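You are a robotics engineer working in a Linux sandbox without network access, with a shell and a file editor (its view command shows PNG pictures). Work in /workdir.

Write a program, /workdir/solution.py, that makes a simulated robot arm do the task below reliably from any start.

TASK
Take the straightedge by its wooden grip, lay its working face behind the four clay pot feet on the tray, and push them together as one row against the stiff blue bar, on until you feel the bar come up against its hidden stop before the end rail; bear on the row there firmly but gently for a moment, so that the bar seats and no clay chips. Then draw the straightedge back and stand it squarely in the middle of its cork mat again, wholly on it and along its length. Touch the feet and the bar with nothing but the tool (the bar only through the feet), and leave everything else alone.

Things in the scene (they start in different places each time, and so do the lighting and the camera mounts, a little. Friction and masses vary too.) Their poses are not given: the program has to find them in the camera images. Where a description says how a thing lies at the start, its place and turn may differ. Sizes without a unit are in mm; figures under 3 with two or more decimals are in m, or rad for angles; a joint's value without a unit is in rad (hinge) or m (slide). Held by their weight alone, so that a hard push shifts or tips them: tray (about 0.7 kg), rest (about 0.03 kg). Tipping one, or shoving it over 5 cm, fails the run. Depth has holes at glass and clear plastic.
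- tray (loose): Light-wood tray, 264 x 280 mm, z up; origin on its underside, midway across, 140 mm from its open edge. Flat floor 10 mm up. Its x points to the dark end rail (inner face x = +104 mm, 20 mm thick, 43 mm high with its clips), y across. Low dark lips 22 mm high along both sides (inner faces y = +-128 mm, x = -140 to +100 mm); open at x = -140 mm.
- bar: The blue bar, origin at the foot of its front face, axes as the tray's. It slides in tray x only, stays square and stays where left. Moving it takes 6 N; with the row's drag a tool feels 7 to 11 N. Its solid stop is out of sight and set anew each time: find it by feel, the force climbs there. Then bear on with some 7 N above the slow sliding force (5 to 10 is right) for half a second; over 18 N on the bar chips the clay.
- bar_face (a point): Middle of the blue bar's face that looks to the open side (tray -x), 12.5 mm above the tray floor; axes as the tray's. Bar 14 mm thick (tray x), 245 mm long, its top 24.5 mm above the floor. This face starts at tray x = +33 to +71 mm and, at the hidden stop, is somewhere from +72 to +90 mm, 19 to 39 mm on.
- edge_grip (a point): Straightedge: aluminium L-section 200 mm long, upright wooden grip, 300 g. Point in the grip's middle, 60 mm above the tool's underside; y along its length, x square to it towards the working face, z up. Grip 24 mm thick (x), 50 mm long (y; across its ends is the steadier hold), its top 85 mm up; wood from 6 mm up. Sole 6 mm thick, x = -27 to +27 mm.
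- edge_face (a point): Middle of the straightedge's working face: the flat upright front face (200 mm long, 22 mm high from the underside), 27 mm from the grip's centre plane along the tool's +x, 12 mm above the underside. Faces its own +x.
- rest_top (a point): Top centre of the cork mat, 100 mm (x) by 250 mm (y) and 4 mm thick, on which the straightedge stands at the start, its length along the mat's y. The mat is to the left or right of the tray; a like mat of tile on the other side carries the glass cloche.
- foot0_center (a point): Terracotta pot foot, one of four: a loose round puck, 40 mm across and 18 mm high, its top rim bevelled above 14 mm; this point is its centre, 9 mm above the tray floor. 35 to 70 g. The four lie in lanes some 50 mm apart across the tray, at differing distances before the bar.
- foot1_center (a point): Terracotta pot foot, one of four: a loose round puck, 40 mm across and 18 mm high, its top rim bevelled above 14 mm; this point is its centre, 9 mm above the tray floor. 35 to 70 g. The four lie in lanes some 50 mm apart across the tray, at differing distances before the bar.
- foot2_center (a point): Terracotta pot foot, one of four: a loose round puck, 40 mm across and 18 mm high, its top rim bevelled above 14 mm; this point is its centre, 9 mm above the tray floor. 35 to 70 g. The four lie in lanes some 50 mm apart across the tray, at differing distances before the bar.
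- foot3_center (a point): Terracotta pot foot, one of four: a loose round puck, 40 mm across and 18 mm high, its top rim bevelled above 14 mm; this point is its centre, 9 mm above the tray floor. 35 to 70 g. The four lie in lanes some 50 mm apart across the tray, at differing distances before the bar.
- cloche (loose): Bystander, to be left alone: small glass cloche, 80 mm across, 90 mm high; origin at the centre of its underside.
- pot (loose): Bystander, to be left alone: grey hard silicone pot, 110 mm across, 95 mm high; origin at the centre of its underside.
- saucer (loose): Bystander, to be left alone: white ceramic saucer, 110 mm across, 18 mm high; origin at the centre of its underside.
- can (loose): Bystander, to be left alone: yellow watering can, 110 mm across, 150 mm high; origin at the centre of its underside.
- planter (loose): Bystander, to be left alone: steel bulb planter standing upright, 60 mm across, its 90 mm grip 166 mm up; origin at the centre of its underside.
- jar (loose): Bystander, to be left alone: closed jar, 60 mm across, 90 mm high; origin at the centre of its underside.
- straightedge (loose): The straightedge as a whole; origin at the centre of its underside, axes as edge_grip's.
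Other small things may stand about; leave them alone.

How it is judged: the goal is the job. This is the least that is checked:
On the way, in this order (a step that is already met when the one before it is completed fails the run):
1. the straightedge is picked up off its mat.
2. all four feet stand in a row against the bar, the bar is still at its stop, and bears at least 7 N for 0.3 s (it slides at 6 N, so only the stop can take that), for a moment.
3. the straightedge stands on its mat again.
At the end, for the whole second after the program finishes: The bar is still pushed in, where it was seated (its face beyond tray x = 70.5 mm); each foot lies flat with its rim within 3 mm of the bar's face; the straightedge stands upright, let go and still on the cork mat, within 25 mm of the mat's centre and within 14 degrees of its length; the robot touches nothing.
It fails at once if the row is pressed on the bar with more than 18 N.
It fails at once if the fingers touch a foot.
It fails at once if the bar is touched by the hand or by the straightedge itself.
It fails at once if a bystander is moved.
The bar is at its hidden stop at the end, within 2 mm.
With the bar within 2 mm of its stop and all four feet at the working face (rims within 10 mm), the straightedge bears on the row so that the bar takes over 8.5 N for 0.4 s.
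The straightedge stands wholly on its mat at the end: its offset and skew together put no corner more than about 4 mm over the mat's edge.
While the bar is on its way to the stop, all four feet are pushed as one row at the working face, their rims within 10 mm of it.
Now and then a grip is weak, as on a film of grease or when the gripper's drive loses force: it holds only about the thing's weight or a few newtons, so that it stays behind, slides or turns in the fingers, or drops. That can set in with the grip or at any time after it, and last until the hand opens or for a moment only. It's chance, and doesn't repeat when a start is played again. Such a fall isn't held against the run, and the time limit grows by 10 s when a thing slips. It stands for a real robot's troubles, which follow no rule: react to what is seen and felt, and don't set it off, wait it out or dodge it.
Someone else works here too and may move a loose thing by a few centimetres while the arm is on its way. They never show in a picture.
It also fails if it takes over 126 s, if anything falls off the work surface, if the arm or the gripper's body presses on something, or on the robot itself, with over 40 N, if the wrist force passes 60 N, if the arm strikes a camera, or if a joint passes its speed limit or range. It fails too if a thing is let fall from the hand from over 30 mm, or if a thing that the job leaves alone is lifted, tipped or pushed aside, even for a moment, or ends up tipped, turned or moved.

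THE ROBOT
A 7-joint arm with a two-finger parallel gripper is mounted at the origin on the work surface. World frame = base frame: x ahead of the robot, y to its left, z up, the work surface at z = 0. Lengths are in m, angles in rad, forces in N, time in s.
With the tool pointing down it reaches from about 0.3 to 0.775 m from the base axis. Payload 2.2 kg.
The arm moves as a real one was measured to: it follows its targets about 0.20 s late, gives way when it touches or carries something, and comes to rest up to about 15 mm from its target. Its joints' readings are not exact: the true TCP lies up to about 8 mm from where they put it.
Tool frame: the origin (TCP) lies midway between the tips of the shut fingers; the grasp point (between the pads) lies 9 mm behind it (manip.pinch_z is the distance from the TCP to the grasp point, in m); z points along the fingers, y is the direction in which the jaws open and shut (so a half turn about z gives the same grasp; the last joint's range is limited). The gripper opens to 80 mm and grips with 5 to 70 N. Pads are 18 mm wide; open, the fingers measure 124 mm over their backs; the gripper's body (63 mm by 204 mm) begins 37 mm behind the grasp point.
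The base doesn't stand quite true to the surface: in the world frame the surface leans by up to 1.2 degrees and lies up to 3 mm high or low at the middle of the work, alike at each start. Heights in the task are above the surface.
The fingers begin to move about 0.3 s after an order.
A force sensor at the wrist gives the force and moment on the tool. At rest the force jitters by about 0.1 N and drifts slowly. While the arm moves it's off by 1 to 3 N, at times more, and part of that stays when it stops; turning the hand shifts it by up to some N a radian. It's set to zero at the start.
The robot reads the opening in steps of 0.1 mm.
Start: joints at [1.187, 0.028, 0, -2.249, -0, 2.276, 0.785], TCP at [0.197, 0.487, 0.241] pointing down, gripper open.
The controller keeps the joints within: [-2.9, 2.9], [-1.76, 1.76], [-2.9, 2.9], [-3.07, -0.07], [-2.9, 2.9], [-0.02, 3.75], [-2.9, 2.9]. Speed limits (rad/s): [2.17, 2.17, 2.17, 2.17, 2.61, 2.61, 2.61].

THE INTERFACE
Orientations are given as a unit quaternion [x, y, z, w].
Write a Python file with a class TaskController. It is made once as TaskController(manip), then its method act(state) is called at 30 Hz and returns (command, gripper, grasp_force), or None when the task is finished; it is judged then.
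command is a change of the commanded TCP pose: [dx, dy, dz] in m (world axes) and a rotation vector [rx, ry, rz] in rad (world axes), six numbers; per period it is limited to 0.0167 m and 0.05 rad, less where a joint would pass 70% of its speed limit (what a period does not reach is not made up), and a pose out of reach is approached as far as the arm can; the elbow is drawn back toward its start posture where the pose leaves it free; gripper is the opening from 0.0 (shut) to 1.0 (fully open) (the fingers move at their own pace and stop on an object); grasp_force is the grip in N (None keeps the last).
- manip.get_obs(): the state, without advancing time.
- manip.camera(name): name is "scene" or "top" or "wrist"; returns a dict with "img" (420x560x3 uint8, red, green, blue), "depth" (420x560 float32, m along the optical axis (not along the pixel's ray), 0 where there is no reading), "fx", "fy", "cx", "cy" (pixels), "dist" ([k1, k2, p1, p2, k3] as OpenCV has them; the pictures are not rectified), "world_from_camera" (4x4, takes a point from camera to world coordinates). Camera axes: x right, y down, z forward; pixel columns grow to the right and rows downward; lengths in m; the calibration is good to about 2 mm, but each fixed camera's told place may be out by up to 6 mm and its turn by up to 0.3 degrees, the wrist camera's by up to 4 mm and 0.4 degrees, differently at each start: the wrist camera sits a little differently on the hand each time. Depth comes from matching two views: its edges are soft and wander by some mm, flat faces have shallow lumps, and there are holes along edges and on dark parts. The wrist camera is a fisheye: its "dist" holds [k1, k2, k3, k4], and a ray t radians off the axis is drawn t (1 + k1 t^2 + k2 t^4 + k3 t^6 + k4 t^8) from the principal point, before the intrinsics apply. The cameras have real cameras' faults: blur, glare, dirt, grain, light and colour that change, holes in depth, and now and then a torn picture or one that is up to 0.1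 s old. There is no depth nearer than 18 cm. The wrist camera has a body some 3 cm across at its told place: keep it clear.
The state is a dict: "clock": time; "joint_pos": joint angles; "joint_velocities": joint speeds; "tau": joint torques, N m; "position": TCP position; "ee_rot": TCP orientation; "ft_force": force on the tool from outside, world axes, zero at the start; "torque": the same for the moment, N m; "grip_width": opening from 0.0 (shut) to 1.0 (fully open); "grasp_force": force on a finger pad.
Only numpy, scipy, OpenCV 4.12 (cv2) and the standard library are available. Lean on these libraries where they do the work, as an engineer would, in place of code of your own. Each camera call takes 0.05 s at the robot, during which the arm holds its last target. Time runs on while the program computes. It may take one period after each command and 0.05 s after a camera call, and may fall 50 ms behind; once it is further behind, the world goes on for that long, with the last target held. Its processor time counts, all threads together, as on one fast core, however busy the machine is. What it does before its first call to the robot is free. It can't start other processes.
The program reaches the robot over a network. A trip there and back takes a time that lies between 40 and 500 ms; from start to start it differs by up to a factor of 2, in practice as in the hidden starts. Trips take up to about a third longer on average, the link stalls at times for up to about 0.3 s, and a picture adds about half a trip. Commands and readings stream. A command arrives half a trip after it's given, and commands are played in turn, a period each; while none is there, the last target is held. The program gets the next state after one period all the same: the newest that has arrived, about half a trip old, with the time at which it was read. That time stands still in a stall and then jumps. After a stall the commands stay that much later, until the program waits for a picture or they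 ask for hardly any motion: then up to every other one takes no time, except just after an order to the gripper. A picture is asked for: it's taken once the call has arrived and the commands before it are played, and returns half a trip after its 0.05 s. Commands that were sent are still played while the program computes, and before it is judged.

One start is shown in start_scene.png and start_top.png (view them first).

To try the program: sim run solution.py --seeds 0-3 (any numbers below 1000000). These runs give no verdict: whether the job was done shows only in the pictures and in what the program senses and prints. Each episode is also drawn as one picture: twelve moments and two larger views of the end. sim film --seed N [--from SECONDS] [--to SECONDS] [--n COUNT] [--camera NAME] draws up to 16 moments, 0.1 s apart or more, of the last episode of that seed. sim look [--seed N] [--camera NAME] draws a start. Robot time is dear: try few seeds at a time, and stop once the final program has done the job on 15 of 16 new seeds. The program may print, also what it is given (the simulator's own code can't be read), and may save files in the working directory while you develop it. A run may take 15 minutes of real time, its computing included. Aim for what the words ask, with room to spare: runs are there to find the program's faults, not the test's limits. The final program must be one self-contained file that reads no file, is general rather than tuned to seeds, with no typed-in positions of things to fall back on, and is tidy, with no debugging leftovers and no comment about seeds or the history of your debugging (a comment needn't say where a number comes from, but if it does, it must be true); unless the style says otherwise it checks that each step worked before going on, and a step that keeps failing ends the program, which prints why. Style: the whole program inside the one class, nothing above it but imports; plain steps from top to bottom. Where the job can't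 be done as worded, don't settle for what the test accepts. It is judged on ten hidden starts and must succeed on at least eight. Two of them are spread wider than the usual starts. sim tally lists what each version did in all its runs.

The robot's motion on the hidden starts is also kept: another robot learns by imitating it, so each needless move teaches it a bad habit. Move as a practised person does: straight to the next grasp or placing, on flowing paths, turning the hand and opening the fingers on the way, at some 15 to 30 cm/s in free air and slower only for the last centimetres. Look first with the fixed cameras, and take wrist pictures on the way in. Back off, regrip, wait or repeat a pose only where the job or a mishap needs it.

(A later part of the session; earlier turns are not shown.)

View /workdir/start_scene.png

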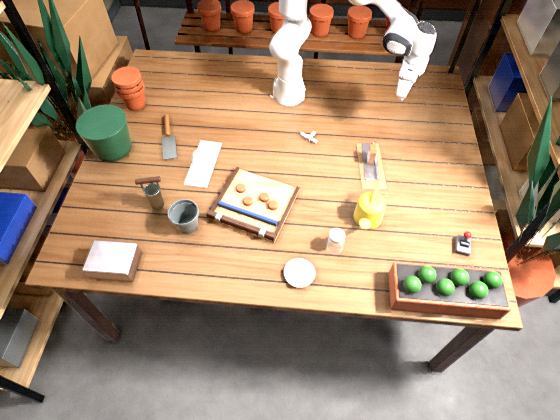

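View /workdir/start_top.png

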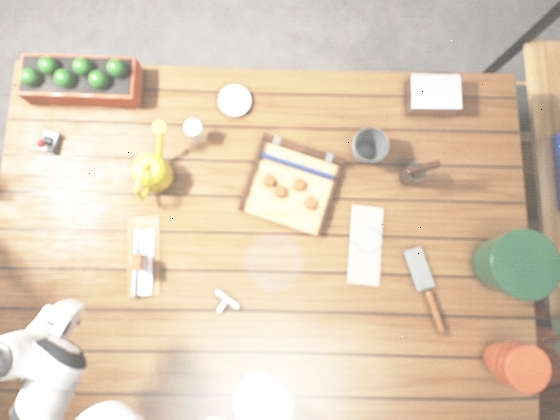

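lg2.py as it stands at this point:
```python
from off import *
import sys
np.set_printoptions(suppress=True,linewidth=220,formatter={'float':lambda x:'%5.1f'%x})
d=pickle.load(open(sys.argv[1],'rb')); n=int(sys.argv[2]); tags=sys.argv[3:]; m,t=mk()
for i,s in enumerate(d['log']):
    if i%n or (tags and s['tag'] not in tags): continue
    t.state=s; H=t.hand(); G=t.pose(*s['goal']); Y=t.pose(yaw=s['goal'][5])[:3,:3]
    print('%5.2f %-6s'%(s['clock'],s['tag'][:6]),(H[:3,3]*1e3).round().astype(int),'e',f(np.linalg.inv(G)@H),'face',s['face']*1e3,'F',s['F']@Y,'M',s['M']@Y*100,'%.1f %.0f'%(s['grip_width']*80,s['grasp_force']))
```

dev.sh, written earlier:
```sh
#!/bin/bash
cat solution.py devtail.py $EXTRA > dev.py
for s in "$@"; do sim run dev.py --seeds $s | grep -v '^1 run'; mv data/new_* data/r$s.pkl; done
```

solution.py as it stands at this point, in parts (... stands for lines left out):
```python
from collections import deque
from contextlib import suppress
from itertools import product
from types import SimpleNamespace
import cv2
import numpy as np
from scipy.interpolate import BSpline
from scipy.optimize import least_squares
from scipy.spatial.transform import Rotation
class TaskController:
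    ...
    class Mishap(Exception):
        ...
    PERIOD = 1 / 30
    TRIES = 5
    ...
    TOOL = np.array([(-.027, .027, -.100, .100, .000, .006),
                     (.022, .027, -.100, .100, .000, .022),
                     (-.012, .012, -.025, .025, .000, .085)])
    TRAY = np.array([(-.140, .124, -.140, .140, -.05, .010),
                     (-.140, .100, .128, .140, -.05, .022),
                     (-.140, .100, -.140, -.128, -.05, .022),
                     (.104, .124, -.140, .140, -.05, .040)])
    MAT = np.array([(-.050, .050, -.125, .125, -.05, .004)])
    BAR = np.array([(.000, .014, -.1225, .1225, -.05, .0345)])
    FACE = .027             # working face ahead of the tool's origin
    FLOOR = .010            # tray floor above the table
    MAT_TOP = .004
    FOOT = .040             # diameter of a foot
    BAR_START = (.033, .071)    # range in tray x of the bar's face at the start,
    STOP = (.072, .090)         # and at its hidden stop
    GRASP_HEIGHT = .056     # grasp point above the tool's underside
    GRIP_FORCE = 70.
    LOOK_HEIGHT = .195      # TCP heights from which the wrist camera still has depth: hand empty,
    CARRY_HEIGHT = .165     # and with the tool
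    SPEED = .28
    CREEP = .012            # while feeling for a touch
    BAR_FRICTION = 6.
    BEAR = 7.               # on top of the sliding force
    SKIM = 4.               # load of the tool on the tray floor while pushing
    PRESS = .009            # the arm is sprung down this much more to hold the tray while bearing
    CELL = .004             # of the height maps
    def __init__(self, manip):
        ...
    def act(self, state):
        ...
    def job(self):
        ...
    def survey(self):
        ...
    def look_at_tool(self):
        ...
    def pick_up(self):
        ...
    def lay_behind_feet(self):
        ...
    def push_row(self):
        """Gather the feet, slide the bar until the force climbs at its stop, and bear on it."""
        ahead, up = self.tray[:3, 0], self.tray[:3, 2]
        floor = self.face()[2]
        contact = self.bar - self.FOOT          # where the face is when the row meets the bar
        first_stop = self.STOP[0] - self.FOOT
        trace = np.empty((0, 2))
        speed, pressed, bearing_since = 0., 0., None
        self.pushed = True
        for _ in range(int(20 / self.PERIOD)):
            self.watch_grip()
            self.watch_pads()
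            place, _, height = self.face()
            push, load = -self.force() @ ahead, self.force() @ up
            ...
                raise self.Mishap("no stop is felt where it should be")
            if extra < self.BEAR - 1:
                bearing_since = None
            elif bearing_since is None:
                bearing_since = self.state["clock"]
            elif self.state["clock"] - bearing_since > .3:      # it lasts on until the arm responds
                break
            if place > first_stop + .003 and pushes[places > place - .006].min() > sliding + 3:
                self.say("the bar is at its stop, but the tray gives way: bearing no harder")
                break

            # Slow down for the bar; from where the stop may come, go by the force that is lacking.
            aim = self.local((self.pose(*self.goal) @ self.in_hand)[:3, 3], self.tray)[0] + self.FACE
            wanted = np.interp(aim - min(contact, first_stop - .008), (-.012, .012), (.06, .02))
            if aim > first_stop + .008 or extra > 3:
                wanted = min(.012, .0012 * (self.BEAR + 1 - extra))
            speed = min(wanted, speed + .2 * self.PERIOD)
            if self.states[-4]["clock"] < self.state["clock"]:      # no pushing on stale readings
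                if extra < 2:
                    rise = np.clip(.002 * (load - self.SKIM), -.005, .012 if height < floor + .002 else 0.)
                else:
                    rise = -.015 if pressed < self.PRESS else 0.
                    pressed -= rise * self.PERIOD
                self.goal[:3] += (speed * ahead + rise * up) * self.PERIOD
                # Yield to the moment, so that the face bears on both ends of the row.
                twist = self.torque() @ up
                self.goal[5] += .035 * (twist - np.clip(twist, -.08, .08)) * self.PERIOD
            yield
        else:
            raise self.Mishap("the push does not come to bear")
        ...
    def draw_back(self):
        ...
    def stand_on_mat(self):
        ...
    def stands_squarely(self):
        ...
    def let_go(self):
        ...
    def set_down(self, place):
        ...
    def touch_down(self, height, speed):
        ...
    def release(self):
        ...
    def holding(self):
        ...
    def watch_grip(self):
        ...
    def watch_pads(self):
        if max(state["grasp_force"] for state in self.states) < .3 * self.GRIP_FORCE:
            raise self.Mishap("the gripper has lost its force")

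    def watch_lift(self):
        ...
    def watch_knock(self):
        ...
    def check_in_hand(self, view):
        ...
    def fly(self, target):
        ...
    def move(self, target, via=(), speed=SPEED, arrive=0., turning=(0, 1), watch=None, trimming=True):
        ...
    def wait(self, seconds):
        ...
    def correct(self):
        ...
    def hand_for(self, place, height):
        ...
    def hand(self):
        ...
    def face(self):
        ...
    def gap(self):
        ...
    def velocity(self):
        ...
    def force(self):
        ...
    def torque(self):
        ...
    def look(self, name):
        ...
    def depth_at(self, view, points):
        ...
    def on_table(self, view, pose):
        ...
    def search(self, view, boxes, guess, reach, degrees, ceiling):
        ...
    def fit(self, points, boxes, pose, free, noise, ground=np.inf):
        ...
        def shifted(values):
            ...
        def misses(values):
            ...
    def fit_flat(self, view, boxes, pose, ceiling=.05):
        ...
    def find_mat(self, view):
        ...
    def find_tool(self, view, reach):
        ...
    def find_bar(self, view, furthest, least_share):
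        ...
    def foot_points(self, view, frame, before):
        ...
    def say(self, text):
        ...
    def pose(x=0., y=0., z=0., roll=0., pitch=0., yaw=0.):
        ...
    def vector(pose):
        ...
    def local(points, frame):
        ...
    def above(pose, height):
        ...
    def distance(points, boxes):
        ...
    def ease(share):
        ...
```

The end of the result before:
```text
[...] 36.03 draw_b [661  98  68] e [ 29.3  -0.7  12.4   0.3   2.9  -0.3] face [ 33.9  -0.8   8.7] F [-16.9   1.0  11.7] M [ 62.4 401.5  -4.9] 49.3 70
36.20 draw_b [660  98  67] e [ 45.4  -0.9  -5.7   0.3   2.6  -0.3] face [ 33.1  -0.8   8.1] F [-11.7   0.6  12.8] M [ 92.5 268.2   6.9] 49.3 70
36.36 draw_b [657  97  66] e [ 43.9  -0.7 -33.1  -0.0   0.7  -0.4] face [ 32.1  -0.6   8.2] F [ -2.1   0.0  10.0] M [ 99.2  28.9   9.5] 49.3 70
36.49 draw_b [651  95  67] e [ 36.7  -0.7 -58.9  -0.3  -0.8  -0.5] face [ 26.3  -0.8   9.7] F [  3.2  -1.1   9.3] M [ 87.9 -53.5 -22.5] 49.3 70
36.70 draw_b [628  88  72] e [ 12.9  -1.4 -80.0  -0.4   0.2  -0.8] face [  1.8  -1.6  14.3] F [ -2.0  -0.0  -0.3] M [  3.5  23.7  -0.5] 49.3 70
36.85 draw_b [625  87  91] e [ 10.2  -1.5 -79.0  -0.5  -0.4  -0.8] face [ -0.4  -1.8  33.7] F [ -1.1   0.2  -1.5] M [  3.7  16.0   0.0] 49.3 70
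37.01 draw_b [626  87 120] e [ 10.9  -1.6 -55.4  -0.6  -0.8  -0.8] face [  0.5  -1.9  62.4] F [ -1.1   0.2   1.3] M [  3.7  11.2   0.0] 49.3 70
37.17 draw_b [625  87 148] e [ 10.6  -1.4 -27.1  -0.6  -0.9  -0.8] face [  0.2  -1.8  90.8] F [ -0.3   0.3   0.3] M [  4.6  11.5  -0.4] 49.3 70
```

```bash
cd /workdir; python3 lg2.py data/r1.pkl 5 | awk '($1>6.5 && $1<10.5)||($1>15.5&&$1<20)' | cut -c1-175; python3 - <<'E'
s=open('solution.py').read()
def rep(a,b):
    global s
    assert s.count(a)==1,(s.count(a),a); s=s.replace(a,b)
def between(a,b,new):
    global s
    i=s.index(a); j=s.index(b,i); s=s[:i]+new+s[j:]
between("    SKIM = 4.","    CELL","    SKIM = 2.5              # load of the tool on the tray floor while pushing\n")
rep("speed, pressed, bearing_since = 0., 0., None","speed, bearing_since = 0., None")
between("            if place > first_stop + .003","                self.say(\"the bar is at","""            firm = np.flatnonzero(np.r_[True, pushes < sliding + 3])[-1]     # first of the firm readings
            if len(places) - firm > 20 and place > max(places[firm], first_stop) + .004:
""")
between("                if extra < 2:\n","                self.goal[:3] += (speed","""                rise = .002 * (load - self.SKIM) if extra < 2 else 0.
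                rise = np.clip(rise, -.005, .012 if height < floor + .002 else 0.)
""")
open('solution.py','w').write(s)
E
sed -n '/def push_row/,/def draw_back/p' solution.py
cat > injF.py <<'E'
TaskController.BEAR=9.
E
EXTRA=injF.py ./dev.sh 103;  python3 lg2.py data/r103.pkl 5 push_row draw_back| cut -c1-170 | tail -24; sim tally | tail -3
```

```text
 6.66 pick_u [ 579 -268   59] e [  0.3  -0.4   1.0   0.5  -0.4   0.5] face [  0.0   0.0   0.0] F [  0.5   0.1   0.2] M [ -2.3   1.5  -1.1] 80.0 0
 6.81 pick_u [ 580 -269   59] e [ -0.3  -1.0   0.8   0.4  -0.4   0.8] face [  0.0   0.0   0.0] F [  0.4   0.2   0.2] M [ -2.1   1.3  -1.0] 80.0 0
 6.96 pick_u [ 580 -269   59] e [ -0.9  -1.3   0.5   0.2  -0.4   1.0] face [  0.0   0.0   0.0] F [  0.7   0.2   0.2] M [ -1.0   1.0  -0.9] 75.2 0
 7.17 pick_u [ 580 -269   58] e [ -1.2  -1.4   0.0   0.2  -0.3   1.2] face [  0.0   0.0   0.0] F [  0.5   0.1   0.3] M [ -1.0   1.1  -1.0] 55.3 0
 7.28 lay_be [ 580 -269   58] e [ -1.2  -1.5  -1.1   0.2  -0.3   1.3] face [-153.6 -313.9  15.2] F [  1.3   1.6   2.9] M [ 43.2 -24.4  -3.6] 49.3 70
 7.47 lay_be [ 581 -270   58] e [ -1.9  -2.0 -14.7   0.2  -0.3   1.2] face [-153.4 -314.2  15.2] F [  0.9   1.6   2.5] M [ 27.7 -11.3  -3.0] 49.6 21
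 7.64 let_go [ 581 -270   58] e [ -5.9  -4.0 -37.8   0.2  -0.3   1.2] face [-153.2 -314.4  15.1] F [  0.7   1.7   1.9] M [ 12.1  -6.6  -2.6] 49.6 19
 7.83 let_go [ 581 -270   58] e [ -5.9  -4.1 -33.7   0.2  -0.2   1.0] face [-153.1 -314.6  15.1] F [  0.6   1.3   1.0] M [  5.3  -6.3   1.3] 49.6 19
 7.99 let_go [ 583 -270   64] e [ -6.1  -6.6 -24.0  -0.2   0.1   0.8] face [-150.6 -315.9  20.7] F [  0.3   1.0  -1.9] M [  2.6  -0.9  -0.1] 49.6 19
 8.14 let_go [ 587 -269   80] e [ -5.2 -10.5  -4.0  -0.7   0.3   0.6] face [-146.3 -316.4  36.7] F [  0.7   1.1  -1.2] M [ 17.7  -0.0   0.0] 49.6 19
 8.32 let_go [ 588 -268   87] e [ -3.8 -11.0   7.6  -1.0   0.4   0.5] face [-145.1 -315.2  44.2] F [  0.4   0.3  -0.4] M [ -2.6   5.4   0.1] 49.5 19
 8.48 let_go [ 588 -268   87] e [ -3.7 -10.9  11.4  -1.0   0.3   0.4] face [-145.1 -315.0  44.0] F [ -0.2  -1.1   2.2] M [-27.8   7.4   1.4] 49.5 19
 8.66 let_go [ 587 -267   86] e [ -3.3 -10.3  14.6  -0.9   0.2   0.3] face [-145.5 -314.4  43.3] F [  0.0  -1.4   2.2] M [-36.4   6.1   1.5] 49.5 19
 8.81 let_go [ 585 -266   84] e [ -2.5  -8.0  16.4  -0.6   0.0   0.2] face [-147.4 -312.6  41.1] F [  0.0  -2.0   2.1] M [-36.2   4.1   0.9] 49.5 19
 9.00 let_go [ 581 -265   81] e [ -1.6  -4.3  17.0  -0.2  -0.1   0.2] face [-150.7 -310.2  37.7] F [ -0.2  -1.2   1.8] M [-36.6   3.8   0.2] 49.6 19
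 9.17 let_go [ 579 -264   78] e [ -1.1  -2.1  18.6  -0.0  -0.2   0.1] face [-152.6 -308.9  35.3] F [ -0.1  -1.7   2.0] M [-42.2   3.3  -0.4] 49.6 19
 9.33 let_go [ 578 -264   75] e [ -0.5  -1.0  19.5  -0.0  -0.2   0.1] face [-153.5 -308.0  32.2] F [  0.3  -1.7   2.3] M [-46.6   3.6   0.5] 49.6 19
 9.48 let_go [ 578 -263   72] e [ -0.0  -0.4  20.0  -0.0  -0.1   0.1] face [-153.8 -307.4  28.6] F [  0.4  -1.4   1.8] M [-47.4   2.6  -0.3] 49.6 19
 9.67 let_go [ 577 -263   67] e [  0.3  -0.1  19.3  -0.0  -0.1   0.0] face [-153.9 -307.1  23.9] F [  0.4  -1.6   2.4] M [-47.3   1.8   0.2] 49.6 19
 9.82 let_go [ 577 -263   63] e [  0.4   0.2  19.4  -0.0  -0.1   0.0] face [-154.2 -307.0  20.0] F [  0.1  -1.7   2.6] M [-47.6   0.9   0.9] 49.6 19
 9.93 let_go [ 577 -263   60] e [  0.4   0.5  20.8  -0.0  -0.0   0.0] face [-154.4 -307.0  17.4] F [  0.2  -1.4   1.9] M [-47.7   1.0   0.9] 49.6 19
10.15 let_go [ 576 -263   55] e [  0.4   1.1  19.7   0.0  -0.0   0.0] face [-154.9 -306.8  12.3] F [  0.1  -2.0   2.4] M [-49.1   0.9   0.5] 49.6 19
10.33 let_go [ 576 -263   51] e [  0.5   1.5  16.6   0.0  -0.0   0.0] face [  0.0   0.0   0.0] F [ -0.2  -2.3   2.3] M [-49.0   1.3  -0.1] 49.6 19
10.49 let_go [ 576 -263   48] e [  0.6   1.8   3.4   0.0   0.0   0.0] face [  0.0   0.0   0.0] F [  0.6  -0.7   4.0] M [-26.8  -9.0   0.4] 49.6 19
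15.56 pick_u [ 571 -265   61] e [  1.1   3.7   3.1   0.3  -0.0  -0.0] face [  0.0   0.0   0.0] F [ -0.1  -0.1  -0.3] M [ -1.4  -0.5   0.0] 80.0 0
15.79 pick_u [ 572 -266   61] e [  0.8   2.5   3.1   0.2   0.0  -0.0] face [  0.0   0.0   0.0] F [ -0.1   0.1  -0.7] M [ -1.2  -0.8   0.3] 80.0 0
15.94 pick_u [ 573 -266   61] e [  0.6   2.1   2.9   0.2  -0.0  -0.0] face [  0.0   0.0   0.0] F [ -0.1   0.2  -0.5] M [ -0.5  -0.6   0.4] 80.0 0
16.09 pick_u [ 573 -266   61] e [  0.5   1.8   2.6   0.2  -0.0  -0.0] face [  0.0   0.0   0.0] F [ -0.3   0.4  -0.5] M [ -0.8  -1.0   0.4] 74.5 0
16.29 pick_u [ 573 -266   60] e [  0.5   1.5   1.9   0.1  -0.0  -0.0] face [  0.0   0.0   0.0] F [ -0.0   0.4  -0.3] M [ -0.6  -1.4   0.6] 55.3 0
16.42 lay_be [ 574 -266   60] e [  0.4   1.1   1.6   0.1   0.0  -0.0] face [-158.9 -310.8  15.0] F [ -0.0   0.8   0.5] M [  5.4  -4.4   0.3] 49.3 70
16.62 lay_be [ 574 -266   60] e [  0.2   1.0  -8.3   0.1  -0.0  -0.0] face [-158.9 -310.8  14.9] F [ -0.0   0.7  -0.2] M [  0.3  -4.6   1.2] 49.6 10
16.77 let_go [ 574 -266   60] e [ -1.3   0.3 -21.6   0.1  -0.0  -0.0] face [-158.9 -310.8  15.0] F [ -0.1   0.7   0.1] M [  0.1  -3.9   0.4] 49.6 9
16.89 let_go [ 574 -266   60] e [ -1.4   0.3 -17.6   0.1  -0.0  -0.0] face [-158.9 -310.8  15.0] F [  0.0   1.0  -0.0] M [  6.8  -6.2   0.0] 49.6 9
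17.12 let_go [ 577 -267   64] e [ -2.2  -2.8  -9.4  -0.4   0.1   0.0] face [-156.0 -312.8  19.2] F [ -0.1   0.8  -2.5] M [  7.8  -1.2   0.2] 49.3 70
17.28 let_go [ 579 -267   68] e [ -1.9  -4.8  -1.4  -0.7   0.2   0.0] face [-153.8 -313.4  23.2] F [  0.4  -0.1  -3.1] M [ -1.1  -0.4   0.3] 49.3 70
17.43 let_go [ 579 -267   68] e [ -1.8  -4.9   2.6  -0.7   0.2   0.0] face [-153.7 -313.2  23.2] F [ -0.0   0.1  -3.5] M [  3.2  -1.1   0.1] 49.3 70
17.62 let_go [ 579 -267   67] e [ -1.7  -4.6   6.0  -0.7   0.2   0.0] face [-154.0 -313.0  22.5] F [  0.1  -0.1  -3.1] M [  0.2   0.1   0.2] 49.3 70
17.78 let_go [ 577 -266   64] e [ -1.4  -3.4   6.8  -0.4   0.1   0.0] face [-155.2 -312.1  19.4] F [  0.2   0.2  -2.9] M [  0.4   0.4   0.1] 49.3 70
17.94 let_go [ 576 -266   62] e [ -1.2  -2.4   8.5  -0.2   0.1   0.0] face [-156.1 -311.6  17.1] F [  0.2  -1.0  -0.9] M [  1.5  -1.1  -0.5] 49.3 70
18.07 let_go [ 576 -266   62] e [ -1.2  -2.4  12.4  -0.2   0.1   0.0] face [-156.1 -311.5  17.0] F [  0.2  -1.2   0.4] M [ -0.8  -1.8  -0.1] 49.3 70
18.29 let_go [ 576 -266   62] e [ -1.2  -2.3  16.4  -0.2   0.1   0.0] face [-156.2 -311.5  16.9] F [  0.2  -1.0   3.0] M [ 10.8  -4.6   0.1] 49.3 70
18.39 let_go [ 576 -266   62] e [ -1.3  -2.3  20.3  -0.2   0.1   0.0] face [-156.2 -311.5  16.9] F [  0.3  -0.3   4.9] M [ 26.9 -10.0   0.3] 49.3 70
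18.61 let_go [ 576 -266   62] e [ -1.2  -2.3  10.2  -0.2   0.1   0.0] face [  0.0   0.0   0.0] F [  0.7   0.9   7.4] M [ 48.3 -18.2   0.8] 49.3 70
18.77 let_go [ 576 -266   62] e [ -1.1  -2.3   0.2  -0.2   0.1   0.0] face [  0.0   0.0   0.0] F [  1.1   1.8  10.1] M [ 70.6 -26.7   1.0] 49.3 70
18.95 let_go [ 576 -266   62] e [ -1.1  -2.3  -0.0  -0.2   0.1   0.0] face [  0.0   0.0   0.0] F [  1.3   2.5  11.6] M [ 84.0 -31.6   1.2] 49.3 70
19.09 let_go [ 576 -266   62] e [ -1.1  -2.3  -0.0  -0.2   0.1   0.0] face [  0.0   0.0   0.0] F [  0.5   0.6   6.4] M [ 37.6 -14.7   0.9] 50.4 0
19.28 let_go [ 576 -266   61] e [ -1.1  -1.7  -2.3  -0.1   0.1  -0.0] face [  0.0   0.0   0.0] F [ -0.1  -0.0  -0.0] M [ -0.5  -1.7  -0.2] 67.4 0
19.44 let_go [ 576 -266   61] e [ -1.0  -1.7 -19.2  -0.1   0.1  -0.0] face [  0.0   0.0   0.0] F [ -0.0  -0.2  -0.0] M [ -0.6  -1.4  -0.3] 79.0 0
19.62 let_go [ 576 -266   61] e [ -0.8  -1.7 -58.5  -0.1   0.1  -0.0] face [  0.0   0.0   0.0] F [ -0.1  -0.1  -0.0] M [ -0.4  -1.7  -0.1] 80.0 0
19.77 let_go [ 576 -266   61] e [ -0.5  -1.7 -102.5  -0.1   0.1  -0.0] face [  0.0   0.0   0.0] F [ -0.2  -0.1  -0.1] M [  0.2  -1.7  -0.4] 80.0 0
19.95 let_go [ 577 -267   71] e [ -0.7  -3.3 -119.0  -0.3   0.1  -0.0] face [  0.0   0.0   0.0] F [ -0.1   0.0  -1.5] M [  0.8  -1.3  -0.6] 80.0 0
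    def push_row(self):
        """Gather the feet, slide the bar until the force climbs at its stop, and bear on it."""
        ahead, up = self.tray[:3, 0], self.tray[:3, 2]
        floor = self.face()[2]
        contact = self.bar - self.FOOT          # where the face is when the row meets the bar
        first_stop = self.STOP[0] - self.FOOT
        trace = np.empty((0, 2))
        speed, bearing_since = 0., None
        self.pushed = True
        for _ in range(int(20 / self.PERIOD)):
            self.watch_grip()
            self.watch_pads()
            place, _, height = self.face()
            push, load = -self.force() @ ahead, self.force() @ up
            trace = np.vstack([trace, (place, push)])
            places, pushes = trace.T

            # The drag is felt before the bar can be met, the sliding force a little way back.
            free = pushes[places < self.BAR_START[0] - self.FOOT - .005][-20:]
            drag = min(np.median(free), 4.) if len(free) else 0.
            past = pushes[(places > max(contact + .004, place - .016)) & (places < place - .005)]
            sliding = np.median(past) if len(past) > 5 else drag + self.BAR_FRICTION + 1
            sliding = min(sliding, drag + self.BAR_FRICTION + 3)
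            extra = push - sliding

            if push > drag + 4.5:
                self.bar = np.clip(place + self.FOOT - .003, self.bar, self.STOP[1])
            if place > contact + .008 and max(pushes[-4:]) < drag + 3.2:
                raise self.Mishap("the bar is not felt: the straightedge gives way in the fingers")
            if place > self.STOP[1] - self.FOOT + .015:
                raise self.Mishap("no stop is felt where it should be")
            if extra < self.BEAR - 1:
                bearing_since = None
            elif bearing_since is None:
                bearing_since = self.state["clock"]
            elif self.state["clock"] - bearing_since > .3:      # it lasts on until the arm responds
                break
            firm = np.flatnonzero(np.r_[True, pushes < sliding + 3])[-1]     # first of the firm readings
            if len(places) - firm > 20 and place > max(places[firm], first_stop) + .004:
                self.say("the bar is at its stop, but the tray gives way: bearing no harder")
                break

            # Slow down for the bar; from where the stop may come, go by the force that is lacking.
            aim = self.local((self.pose(*self.goal) @ self.in_hand)[:3, 3], self.tray)[0] + self.FACE
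            wanted = np.interp(aim - min(contact, first_stop - .008), (-.012, .012), (.06, .02))
            if aim > first_stop + .008 or extra > 3:
                wanted = min(.012, .0012 * (self.BEAR + 1 - extra))
            speed = min(wanted, speed + .2 * self.PERIOD)
            if self.states[-4]["clock"] < self.state["clock"]:      # no pushing on stale readings
                rise = .002 * (load - self.SKIM) if extra < 2 else 0.
                rise = np.clip(rise, -.005, .012 if height < floor + .002 else 0.)
                self.goal[:3] += (speed * ahead + rise * up) * self.PERIOD
                # Yield to the moment, so that the face bears on both ends of the row.
                twist = self.torque() @ up
                self.goal[5] += .035 * (twist - np.clip(twist, -.08, .08)) * self.PERIOD
            yield
        else:
            raise self.Mishap("the push does not come to bear")
        if place + self.FOOT < self.STOP[0] - .008:
            raise self.Mishap("the row is jammed short of the stop")
        self.say(f"slid at {sliding:.1f} N, bore on with {extra:.1f} N more")

    def draw_back(self):
seed 103: ran (29.73 s, 0.75 s of it while the program computed)
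  peaks (forces smoothed over 0.04 s; joint_speed as a share of its limit): {'wrist_N': 14.46, 'joint_speed': 0.36}
  printed:
     18.0 s  the bar is at its stop, but the tray gives way: bearing no harder
     18.0 s  slid at 7.8 N, bore on with 4.9 N more
     20.5 s  bar at 81 mm, 3.7 feet, widest gap -1.2 mm
     28.1 s  straightedge -2, -3 mm and 0.3 deg off the mat's middle
     28.1 s  done
seed 103 drawn, picture: /workdir/pics/film_39_103.png
15.78 push_r [611 -92  66] e [-24.7  -3.9   3.6   1.0   0.7   0.4] face [ 24.9  -2.9   9.7] F [ -7.8   0.8   3.8] M [-21.5 192.2 -12.4] 49.3 70
15.92 push_r [612 -92  67] e [-25.0  -3.9   3.4   1.0   0.7   0.4] face [ 26.5  -2.9   9.7] F [ -7.7   1.0   3.3] M [-19.5 189.7 -11.9] 49.3 70
16.12 push_r [615 -91  67] e [-24.7  -3.9   3.3   1.0   0.7   0.4] face [ 28.8  -2.9   9.8] F [ -7.8   0.7   2.7] M [-18.5 189.0 -11.1] 49.3 70
16.27 push_r [616 -91  67] e [-25.0  -3.9   3.3   1.0   0.7   0.4] face [ 30.5  -2.8   9.9] F [ -7.8   0.9   2.6] M [-16.9 187.5 -10.4] 49.3 70
16.45 push_r [618 -90  67] e [-25.2  -3.9   3.3   1.0   0.8   0.4] face [ 32.2  -2.8   9.9] F [ -8.3   0.7   3.2] M [-18.2 202.7  -9.8] 49.3 70
16.58 push_r [618 -91  67] e [-26.9  -4.0   3.2   1.1   1.0   0.4] face [ 32.2  -2.9  10.0] F [ -9.3   0.8   3.3] M [-14.2 222.5  -8.6] 49.3 70
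16.77 push_r [618 -91  67] e [-28.4  -4.1   3.1   1.1   1.3   0.4] face [ 32.3  -2.9  10.1] F [-10.2   0.9   3.5] M [-13.9 247.5  -7.5] 49.3 70
16.90 push_r [619 -91  67] e [-29.8  -4.1   3.1   1.2   1.5   0.4] face [ 32.3  -2.9  10.1] F [-11.4   1.0   3.9] M [-13.3 267.6  -7.3] 49.3 70
17.02 push_r [619 -90  67] e [-31.0  -4.2   3.2   1.2   1.6   0.4] face [ 32.4  -2.9  10.2] F [-11.9   1.2   4.0] M [-13.0 279.9  -6.7] 49.3 70
17.23 push_r [619 -90  68] e [-31.8  -4.2   3.4   1.2   1.9   0.4] face [ 32.5  -3.0  10.3] F [-12.8   1.1   4.3] M [-11.8 307.3  -5.5] 49.3 70
17.42 push_r [619 -90  68] e [-32.7  -4.3   3.6   1.3   2.1   0.4] face [ 32.5  -3.0  10.3] F [-13.6   1.3   4.3] M [-10.1 328.7  -3.9] 49.3 70
17.62 push_r [620 -90  68] e [-33.4  -4.4   3.8   1.3   2.4   0.4] face [ 32.6  -3.0  10.4] F [-14.2   1.5   4.7] M [-10.0 344.4  -3.5] 49.3 70
17.77 push_r [620 -90  68] e [-33.5  -4.5   3.8   1.3   2.4   0.4] face [ 33.2  -3.1  10.4] F [-14.0   1.4   4.4] M [-10.5 339.8  -0.4] 49.3 70
17.93 push_r [623 -90  68] e [-31.9  -4.6   3.6   1.3   2.3   0.5] face [ 35.9  -3.3  10.3] F [-12.8   1.5   3.7] M [-14.7 310.2   5.4] 49.3 70
18.11 draw_b [625 -90  68] e [-26.5  -4.7   3.4   1.2   2.1   0.6] face [ 38.5  -3.4  10.2] F [-12.4   0.9   4.0] M [-15.1 304.8   6.9] 49.3 70
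18.15 draw_b [626 -89  68] e [-10.9  -4.7   3.3   1.2   2.1   0.5] face [ 38.9  -3.4  10.2] F [-12.7   0.9   4.0] M [-14.0 305.3   6.1] 49.3 70
18.41 draw_b [627 -89  68] e [ 15.7  -4.7   3.2   1.2   2.1   0.6] face [ 40.3  -3.5  10.2] F [-12.6   1.0   4.0] M [-13.7 308.3   6.0] 49.3 70
18.57 draw_b [628 -89  68] e [ 42.0  -4.6   0.7   1.2   2.1   0.5] face [ 40.9  -3.6  10.2] F [-12.7   0.8   4.4] M [-14.3 312.7   6.0] 49.3 70
18.77 draw_b [628 -89  68] e [ 52.2  -4.4 -22.5   1.2   2.1   0.5] face [ 41.2  -3.6  10.2] F [-12.5   0.9   4.2] M [-15.5 302.8   6.1] 49.3 70
18.95 draw_b [627 -89  67] e [ 51.5  -4.2 -49.2   1.2   2.2   0.5] face [ 40.6  -3.5   9.7] F [-10.7   0.7   5.4] M [-32.8 255.4   4.9] 49.3 70
19.07 draw_b [626 -89  66] e [ 50.2  -4.1 -76.2   1.0   1.6   0.4] face [ 39.9  -3.7   9.2] F [ -4.7   1.3   4.0] M [-12.2  99.6   7.7] 49.3 70
19.27 draw_b [615 -93  65] e [ 38.7  -5.0 -99.8   0.4   0.2  -0.1] face [ 29.7  -5.2   8.6] F [  1.4   1.1   3.8] M [ 11.5 -40.3  -0.3] 49.3 70
19.40 draw_b [599 -98  67] e [ 21.8  -5.7 -107.5   0.6   0.6  -0.6] face [ 12.4  -6.0  10.3] F [  0.1   1.5  -1.1] M [  3.3   7.4   0.7] 49.3 70
19.62 draw_b [ 589 -102   92] e [ 11.4  -7.7 -82.7   0.3  -0.1  -0.8] face [  2.5  -8.3  36.0] F [ -2.5  -0.1   0.6] M [ -0.0  12.3  -0.1] 49.3 70
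version 15, dev.py: 2 runs, on seeds 1,103; peak wrist force 19 N, highest fall 0 mm, largest shift of a thing to be left alone 0 mm
version 16, dev.py: 1 runs, on seeds 103; peak wrist force 14 N, highest fall 0 mm, largest shift of a thing to be left alone 0 mm
The program as it stands hasn't run.
```

```bash
cd /workdir; python3 - <<'E'
s=open('solution.py').read()
def rep(a,b):
    global s
    assert s.count(a)==1,(s.count(a),a); s=s.replace(a,b)
rep("< .3 * self.GRIP_FORCE","< .5 * self.GRIP_FORCE")
rep("""            firm = np.flatnonzero(np.r_[True, pushes < sliding + 3])[-1]     # first of the firm readings
""","""            firm = np.flatnonzero(np.r_[True, pushes < sliding + 3])[-1]    # where the force climbed
""")
open('solution.py','w').write(s)
E
sim run solution.py --seeds 200-207 | grep -v drawn; sim tally | tail -1
```

```text
seed 200: ran (31.69 s, 0.71 s of it while the program computed)
  peaks (forces smoothed over 0.04 s; joint_speed as a share of its limit): {'wrist_N': 15.15, 'joint_speed': 0.29}
  printed:
     19.4 s  slid at 7.4 N, bore on with 6.7 N more
     21.7 s  bar at 78 mm, 3.7 feet, widest gap -1.5 mm
     30.1 s  straightedge 1, -6 mm and 0.3 deg off the mat's middle
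     30.1 s  done
seed 201: ran (28.8 s, 0.72 s of it while the program computed)
  peaks (forces smoothed over 0.04 s; joint_speed as a share of its limit): {'wrist_N': 14.88, 'joint_speed': 0.39}
  printed:
     18.1 s  slid at 7.4 N, bore on with 6.6 N more
     20.2 s  bar at 76 mm, 3.7 feet, widest gap -1.6 mm
     27.2 s  straightedge -1, -5 mm and 0.7 deg off the mat's middle
     27.2 s  done
seed 202: ran (32.72 s, 0.7 s of it while the program computed)
  peaks (forces smoothed over 0.04 s; joint_speed as a share of its limit): {'wrist_N': 14.73, 'joint_speed': 0.52}
  printed:
     20.7 s  slid at 7.4 N, bore on with 6.6 N more
     23.1 s  bar at 87 mm, 3.8 feet, widest gap -1.4 mm
     31.1 s  straightedge 1, -1 mm and -0.1 deg off the mat's middle
     31.1 s  done
seed 203: ran (30.46 s, 0.72 s of it while the program computed)
  peaks (forces smoothed over 0.04 s; joint_speed as a share of its limit): {'wrist_N': 14.62, 'joint_speed': 0.39}
  printed:
     18.9 s  slid at 7.2 N, bore on with 6.5 N more
     21.1 s  bar at 75 mm, 3.7 feet, widest gap -2.1 mm
     28.8 s  straightedge 0, -4 mm and 0.3 deg off the mat's middle
     28.8 s  done
seed 204: ran (29.92 s, 0.69 s of it while the program computed)
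  peaks (forces smoothed over 0.04 s; joint_speed as a share of its limit): {'wrist_N': 14.88, 'joint_speed': 0.37}
  printed:
     18.8 s  slid at 7.8 N, bore on with 6.4 N more
     21.0 s  bar at 83 mm, 3.7 feet, widest gap -1.1 mm
     28.3 s  straightedge -0, -4 mm and 0.4 deg off the mat's middle
     28.3 s  done
seed 205: ran (30.41 s, 0.69 s of it while the program computed)
  peaks (forces smoothed over 0.04 s; joint_speed as a share of its limit): {'wrist_N': 15.35, 'joint_speed': 0.33}
  printed:
     19.1 s  slid at 7.9 N, bore on with 6.4 N more
     21.3 s  bar at 79 mm, 3.7 feet, widest gap -1.5 mm
     28.8 s  straightedge -1, -3 mm and 0.8 deg off the mat's middle
     28.8 s  done
seed 206: ran (34.82 s, 0.7 s of it while the program computed)
  peaks (forces smoothed over 0.04 s; joint_speed as a share of its limit): {'wrist_N': 14.83, 'joint_speed': 0.5}
  printed:
     22.8 s  slid at 7.4 N, bore on with 6.6 N more
     25.1 s  bar at 83 mm, 3.7 feet, widest gap -1.0 mm
     33.2 s  straightedge -7, -1 mm and 1.0 deg off the mat's middle
     33.2 s  done
seed 207: ran (30.43 s, 0.65 s of it while the program computed)
  peaks (forces smoothed over 0.04 s; joint_speed as a share of its limit): {'wrist_N': 15.19, 'joint_speed': 0.53}
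  printed:
     19.9 s  slid at 7.8 N, bore on with 6.5 N more
     22.0 s  bar at 73 mm, 3.8 feet, widest gap -1.0 mm
     28.9 s  straightedge 2, 1 mm and -0.6 deg off the mat's middle
     28.9 s  done
8 run
version 17, solution.py as it stands: 8 runs, on seeds 200-207; peak wrist force 15 N, highest fall 0 mm, largest shift of a thing to be left alone 0 mm
```

```bash
cd /workdir; sim run solution.py --seeds 208-215 | grep -v drawn; sim tally | tail -1; python3 - <<'E'
import cv2,glob,numpy as np
T=[]
for s in range(200,216):
    im=cv2.imread(sorted(glob.glob(f'pics/film_*_{s}.png'))[-1])
    a=cv2.resize(im[780:1000,100:460],None,fx=.7,fy=.7,interpolation=cv2.INTER_AREA); b=im[810:964,800:1010]
    t=cv2.resize(np.hstack([a[:154],b]),None,fx=1.1,fy=1.1); cv2.putText(t,str(s),(3,16),0,.6,(0,0,255),2); T.append(t)
cv2.imwrite('v.png',np.vstack([np.hstack(T[i:i+4]) for i in range(0,16,4)]))
E
```

View /workdir/v.png

```text
seed 208: ran (33.45 s, 0.67 s of it while the program computed)
  peaks (forces smoothed over 0.04 s; joint_speed as a share of its limit): {'wrist_N': 15.18, 'joint_speed': 0.6}
  printed:
     21.8 s  slid at 7.4 N, bore on with 6.6 N more
     24.0 s  bar at 90 mm, 3.7 feet, widest gap -1.1 mm
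     31.9 s  straightedge -0, -6 mm and -0.3 deg off the mat's middle
     31.9 s  done
seed 209: ran (33.12 s, 0.69 s of it while the program computed)
  peaks (forces smoothed over 0.04 s; joint_speed as a share of its limit): {'wrist_N': 14.96, 'joint_speed': 0.55}
  printed:
     22.0 s  slid at 7.8 N, bore on with 6.4 N more
     24.0 s  bar at 84 mm, 3.7 feet, widest gap -1.6 mm
     31.6 s  straightedge -8, 0 mm and 0.1 deg off the mat's middle
     31.6 s  done
seed 210: ran (32.83 s, 0.69 s of it while the program computed)
  peaks (forces smoothed over 0.04 s; joint_speed as a share of its limit): {'wrist_N': 15.22, 'joint_speed': 0.61}
  printed:
     21.1 s  slid at 6.9 N, bore on with 6.5 N more
     23.4 s  bar at 82 mm, 3.7 feet, widest gap -1.8 mm
     31.2 s  straightedge -1, -6 mm and 0.1 deg off the mat's middle
     31.2 s  done
seed 211: ran (30.75 s, 0.68 s of it while the program computed)
  peaks (forces smoothed over 0.04 s; joint_speed as a share of its limit): {'wrist_N': 15.4, 'joint_speed': 0.46}
  printed:
     19.2 s  slid at 7.8 N, bore on with 6.7 N more
     21.5 s  bar at 77 mm, 3.8 feet, widest gap -1.0 mm
     29.2 s  straightedge -1, -3 mm and 0.2 deg off the mat's middle
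     29.2 s  done
seed 212: ran (32.95 s, 0.7 s of it while the program computed)
  peaks (forces smoothed over 0.04 s; joint_speed as a share of its limit): {'wrist_N': 14.87, 'joint_speed': 0.54}
  printed:
     21.0 s  slid at 7.1 N, bore on with 6.6 N more
     23.4 s  bar at 78 mm, 3.7 feet, widest gap -1.2 mm
     31.3 s  straightedge -1, -1 mm and -0.2 deg off the mat's middle
     31.3 s  done
seed 213: ran (29.22 s, 0.69 s of it while the program computed)
  peaks (forces smoothed over 0.04 s; joint_speed as a share of its limit): {'wrist_N': 14.49, 'joint_speed': 0.36}
  printed:
     18.6 s  slid at 7.4 N, bore on with 6.4 N more
     20.7 s  bar at 90 mm, 3.8 feet, widest gap -1.4 mm
     27.7 s  straightedge -1, -5 mm and 0.9 deg off the mat's middle
     27.7 s  done
seed 214: ran (31.3 s, 0.68 s of it while the program computed)
  peaks (forces smoothed over 0.04 s; joint_speed as a share of its limit): {'wrist_N': 15.07, 'joint_speed': 0.58}
  printed:
     20.4 s  slid at 7.9 N, bore on with 6.5 N more
     22.7 s  bar at 89 mm, 3.8 feet, widest gap -0.6 mm
     29.7 s  straightedge 2, -3 mm and -0.9 deg off the mat's middle
     29.7 s  done
seed 215: ran (28.97 s, 0.66 s of it while the program computed)
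  peaks (forces smoothed over 0.04 s; joint_speed as a share of its limit): {'wrist_N': 16.0, 'joint_speed': 0.37}
  printed:
     17.5 s  slid at 8.1 N, bore on with 6.7 N more
     19.8 s  bar at 72 mm, 3.7 feet, widest gap -2.0 mm
     27.4 s  straightedge -1, -3 mm and 0.5 deg off the mat's middle
     27.4 s  done
8 run
version 17, solution.py as it stands: 16 runs, on seeds 200-215; peak wrist force 16 N, highest fall 0 mm, largest shift of a thing to be left alone 0 mm
```

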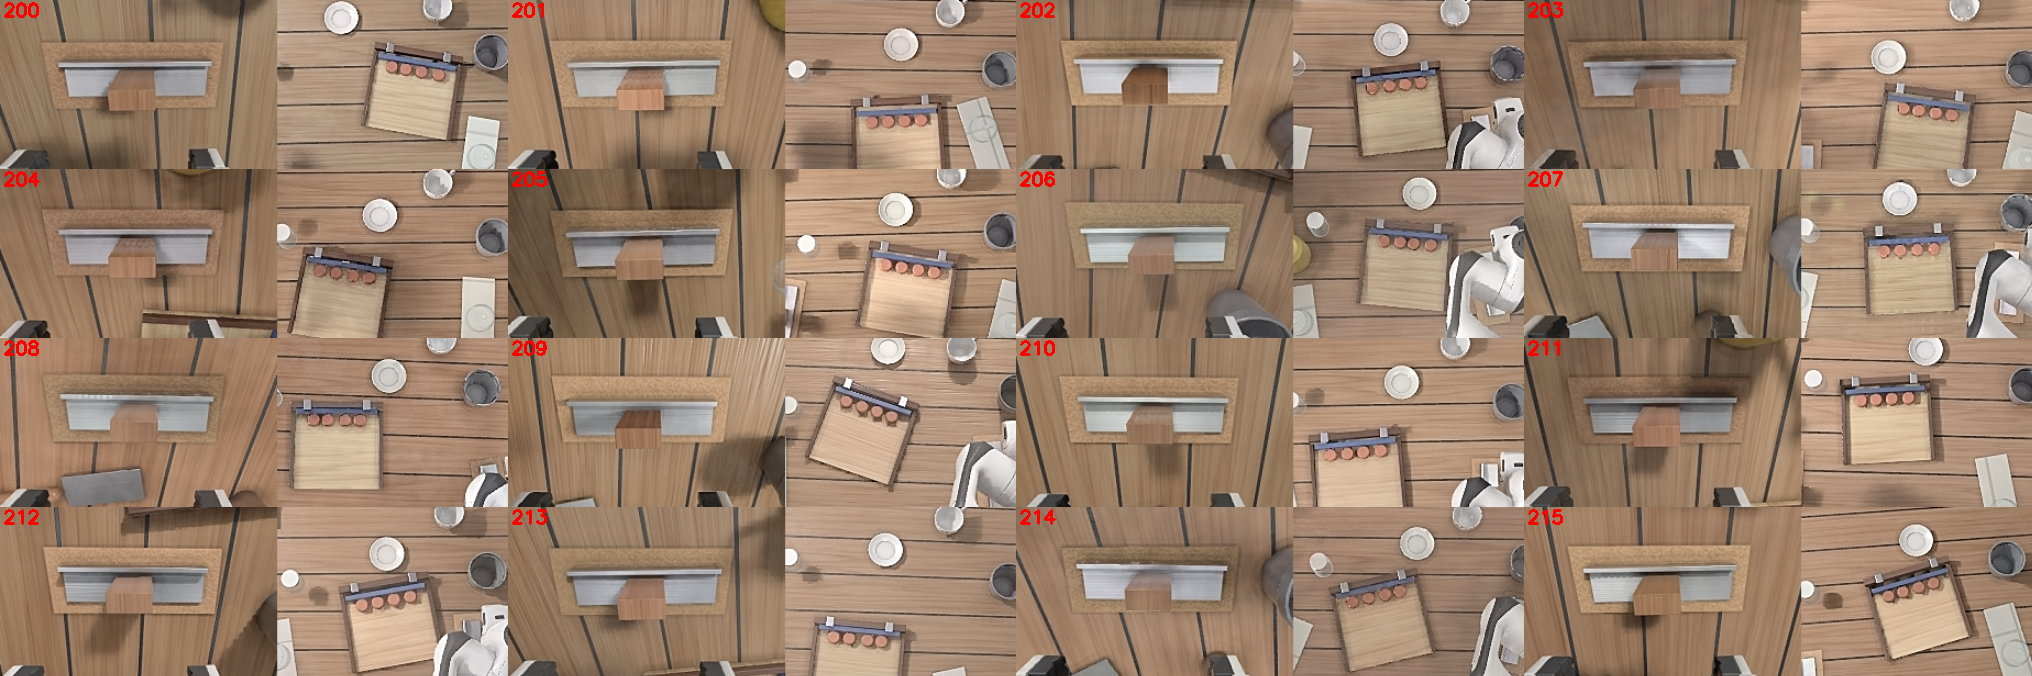

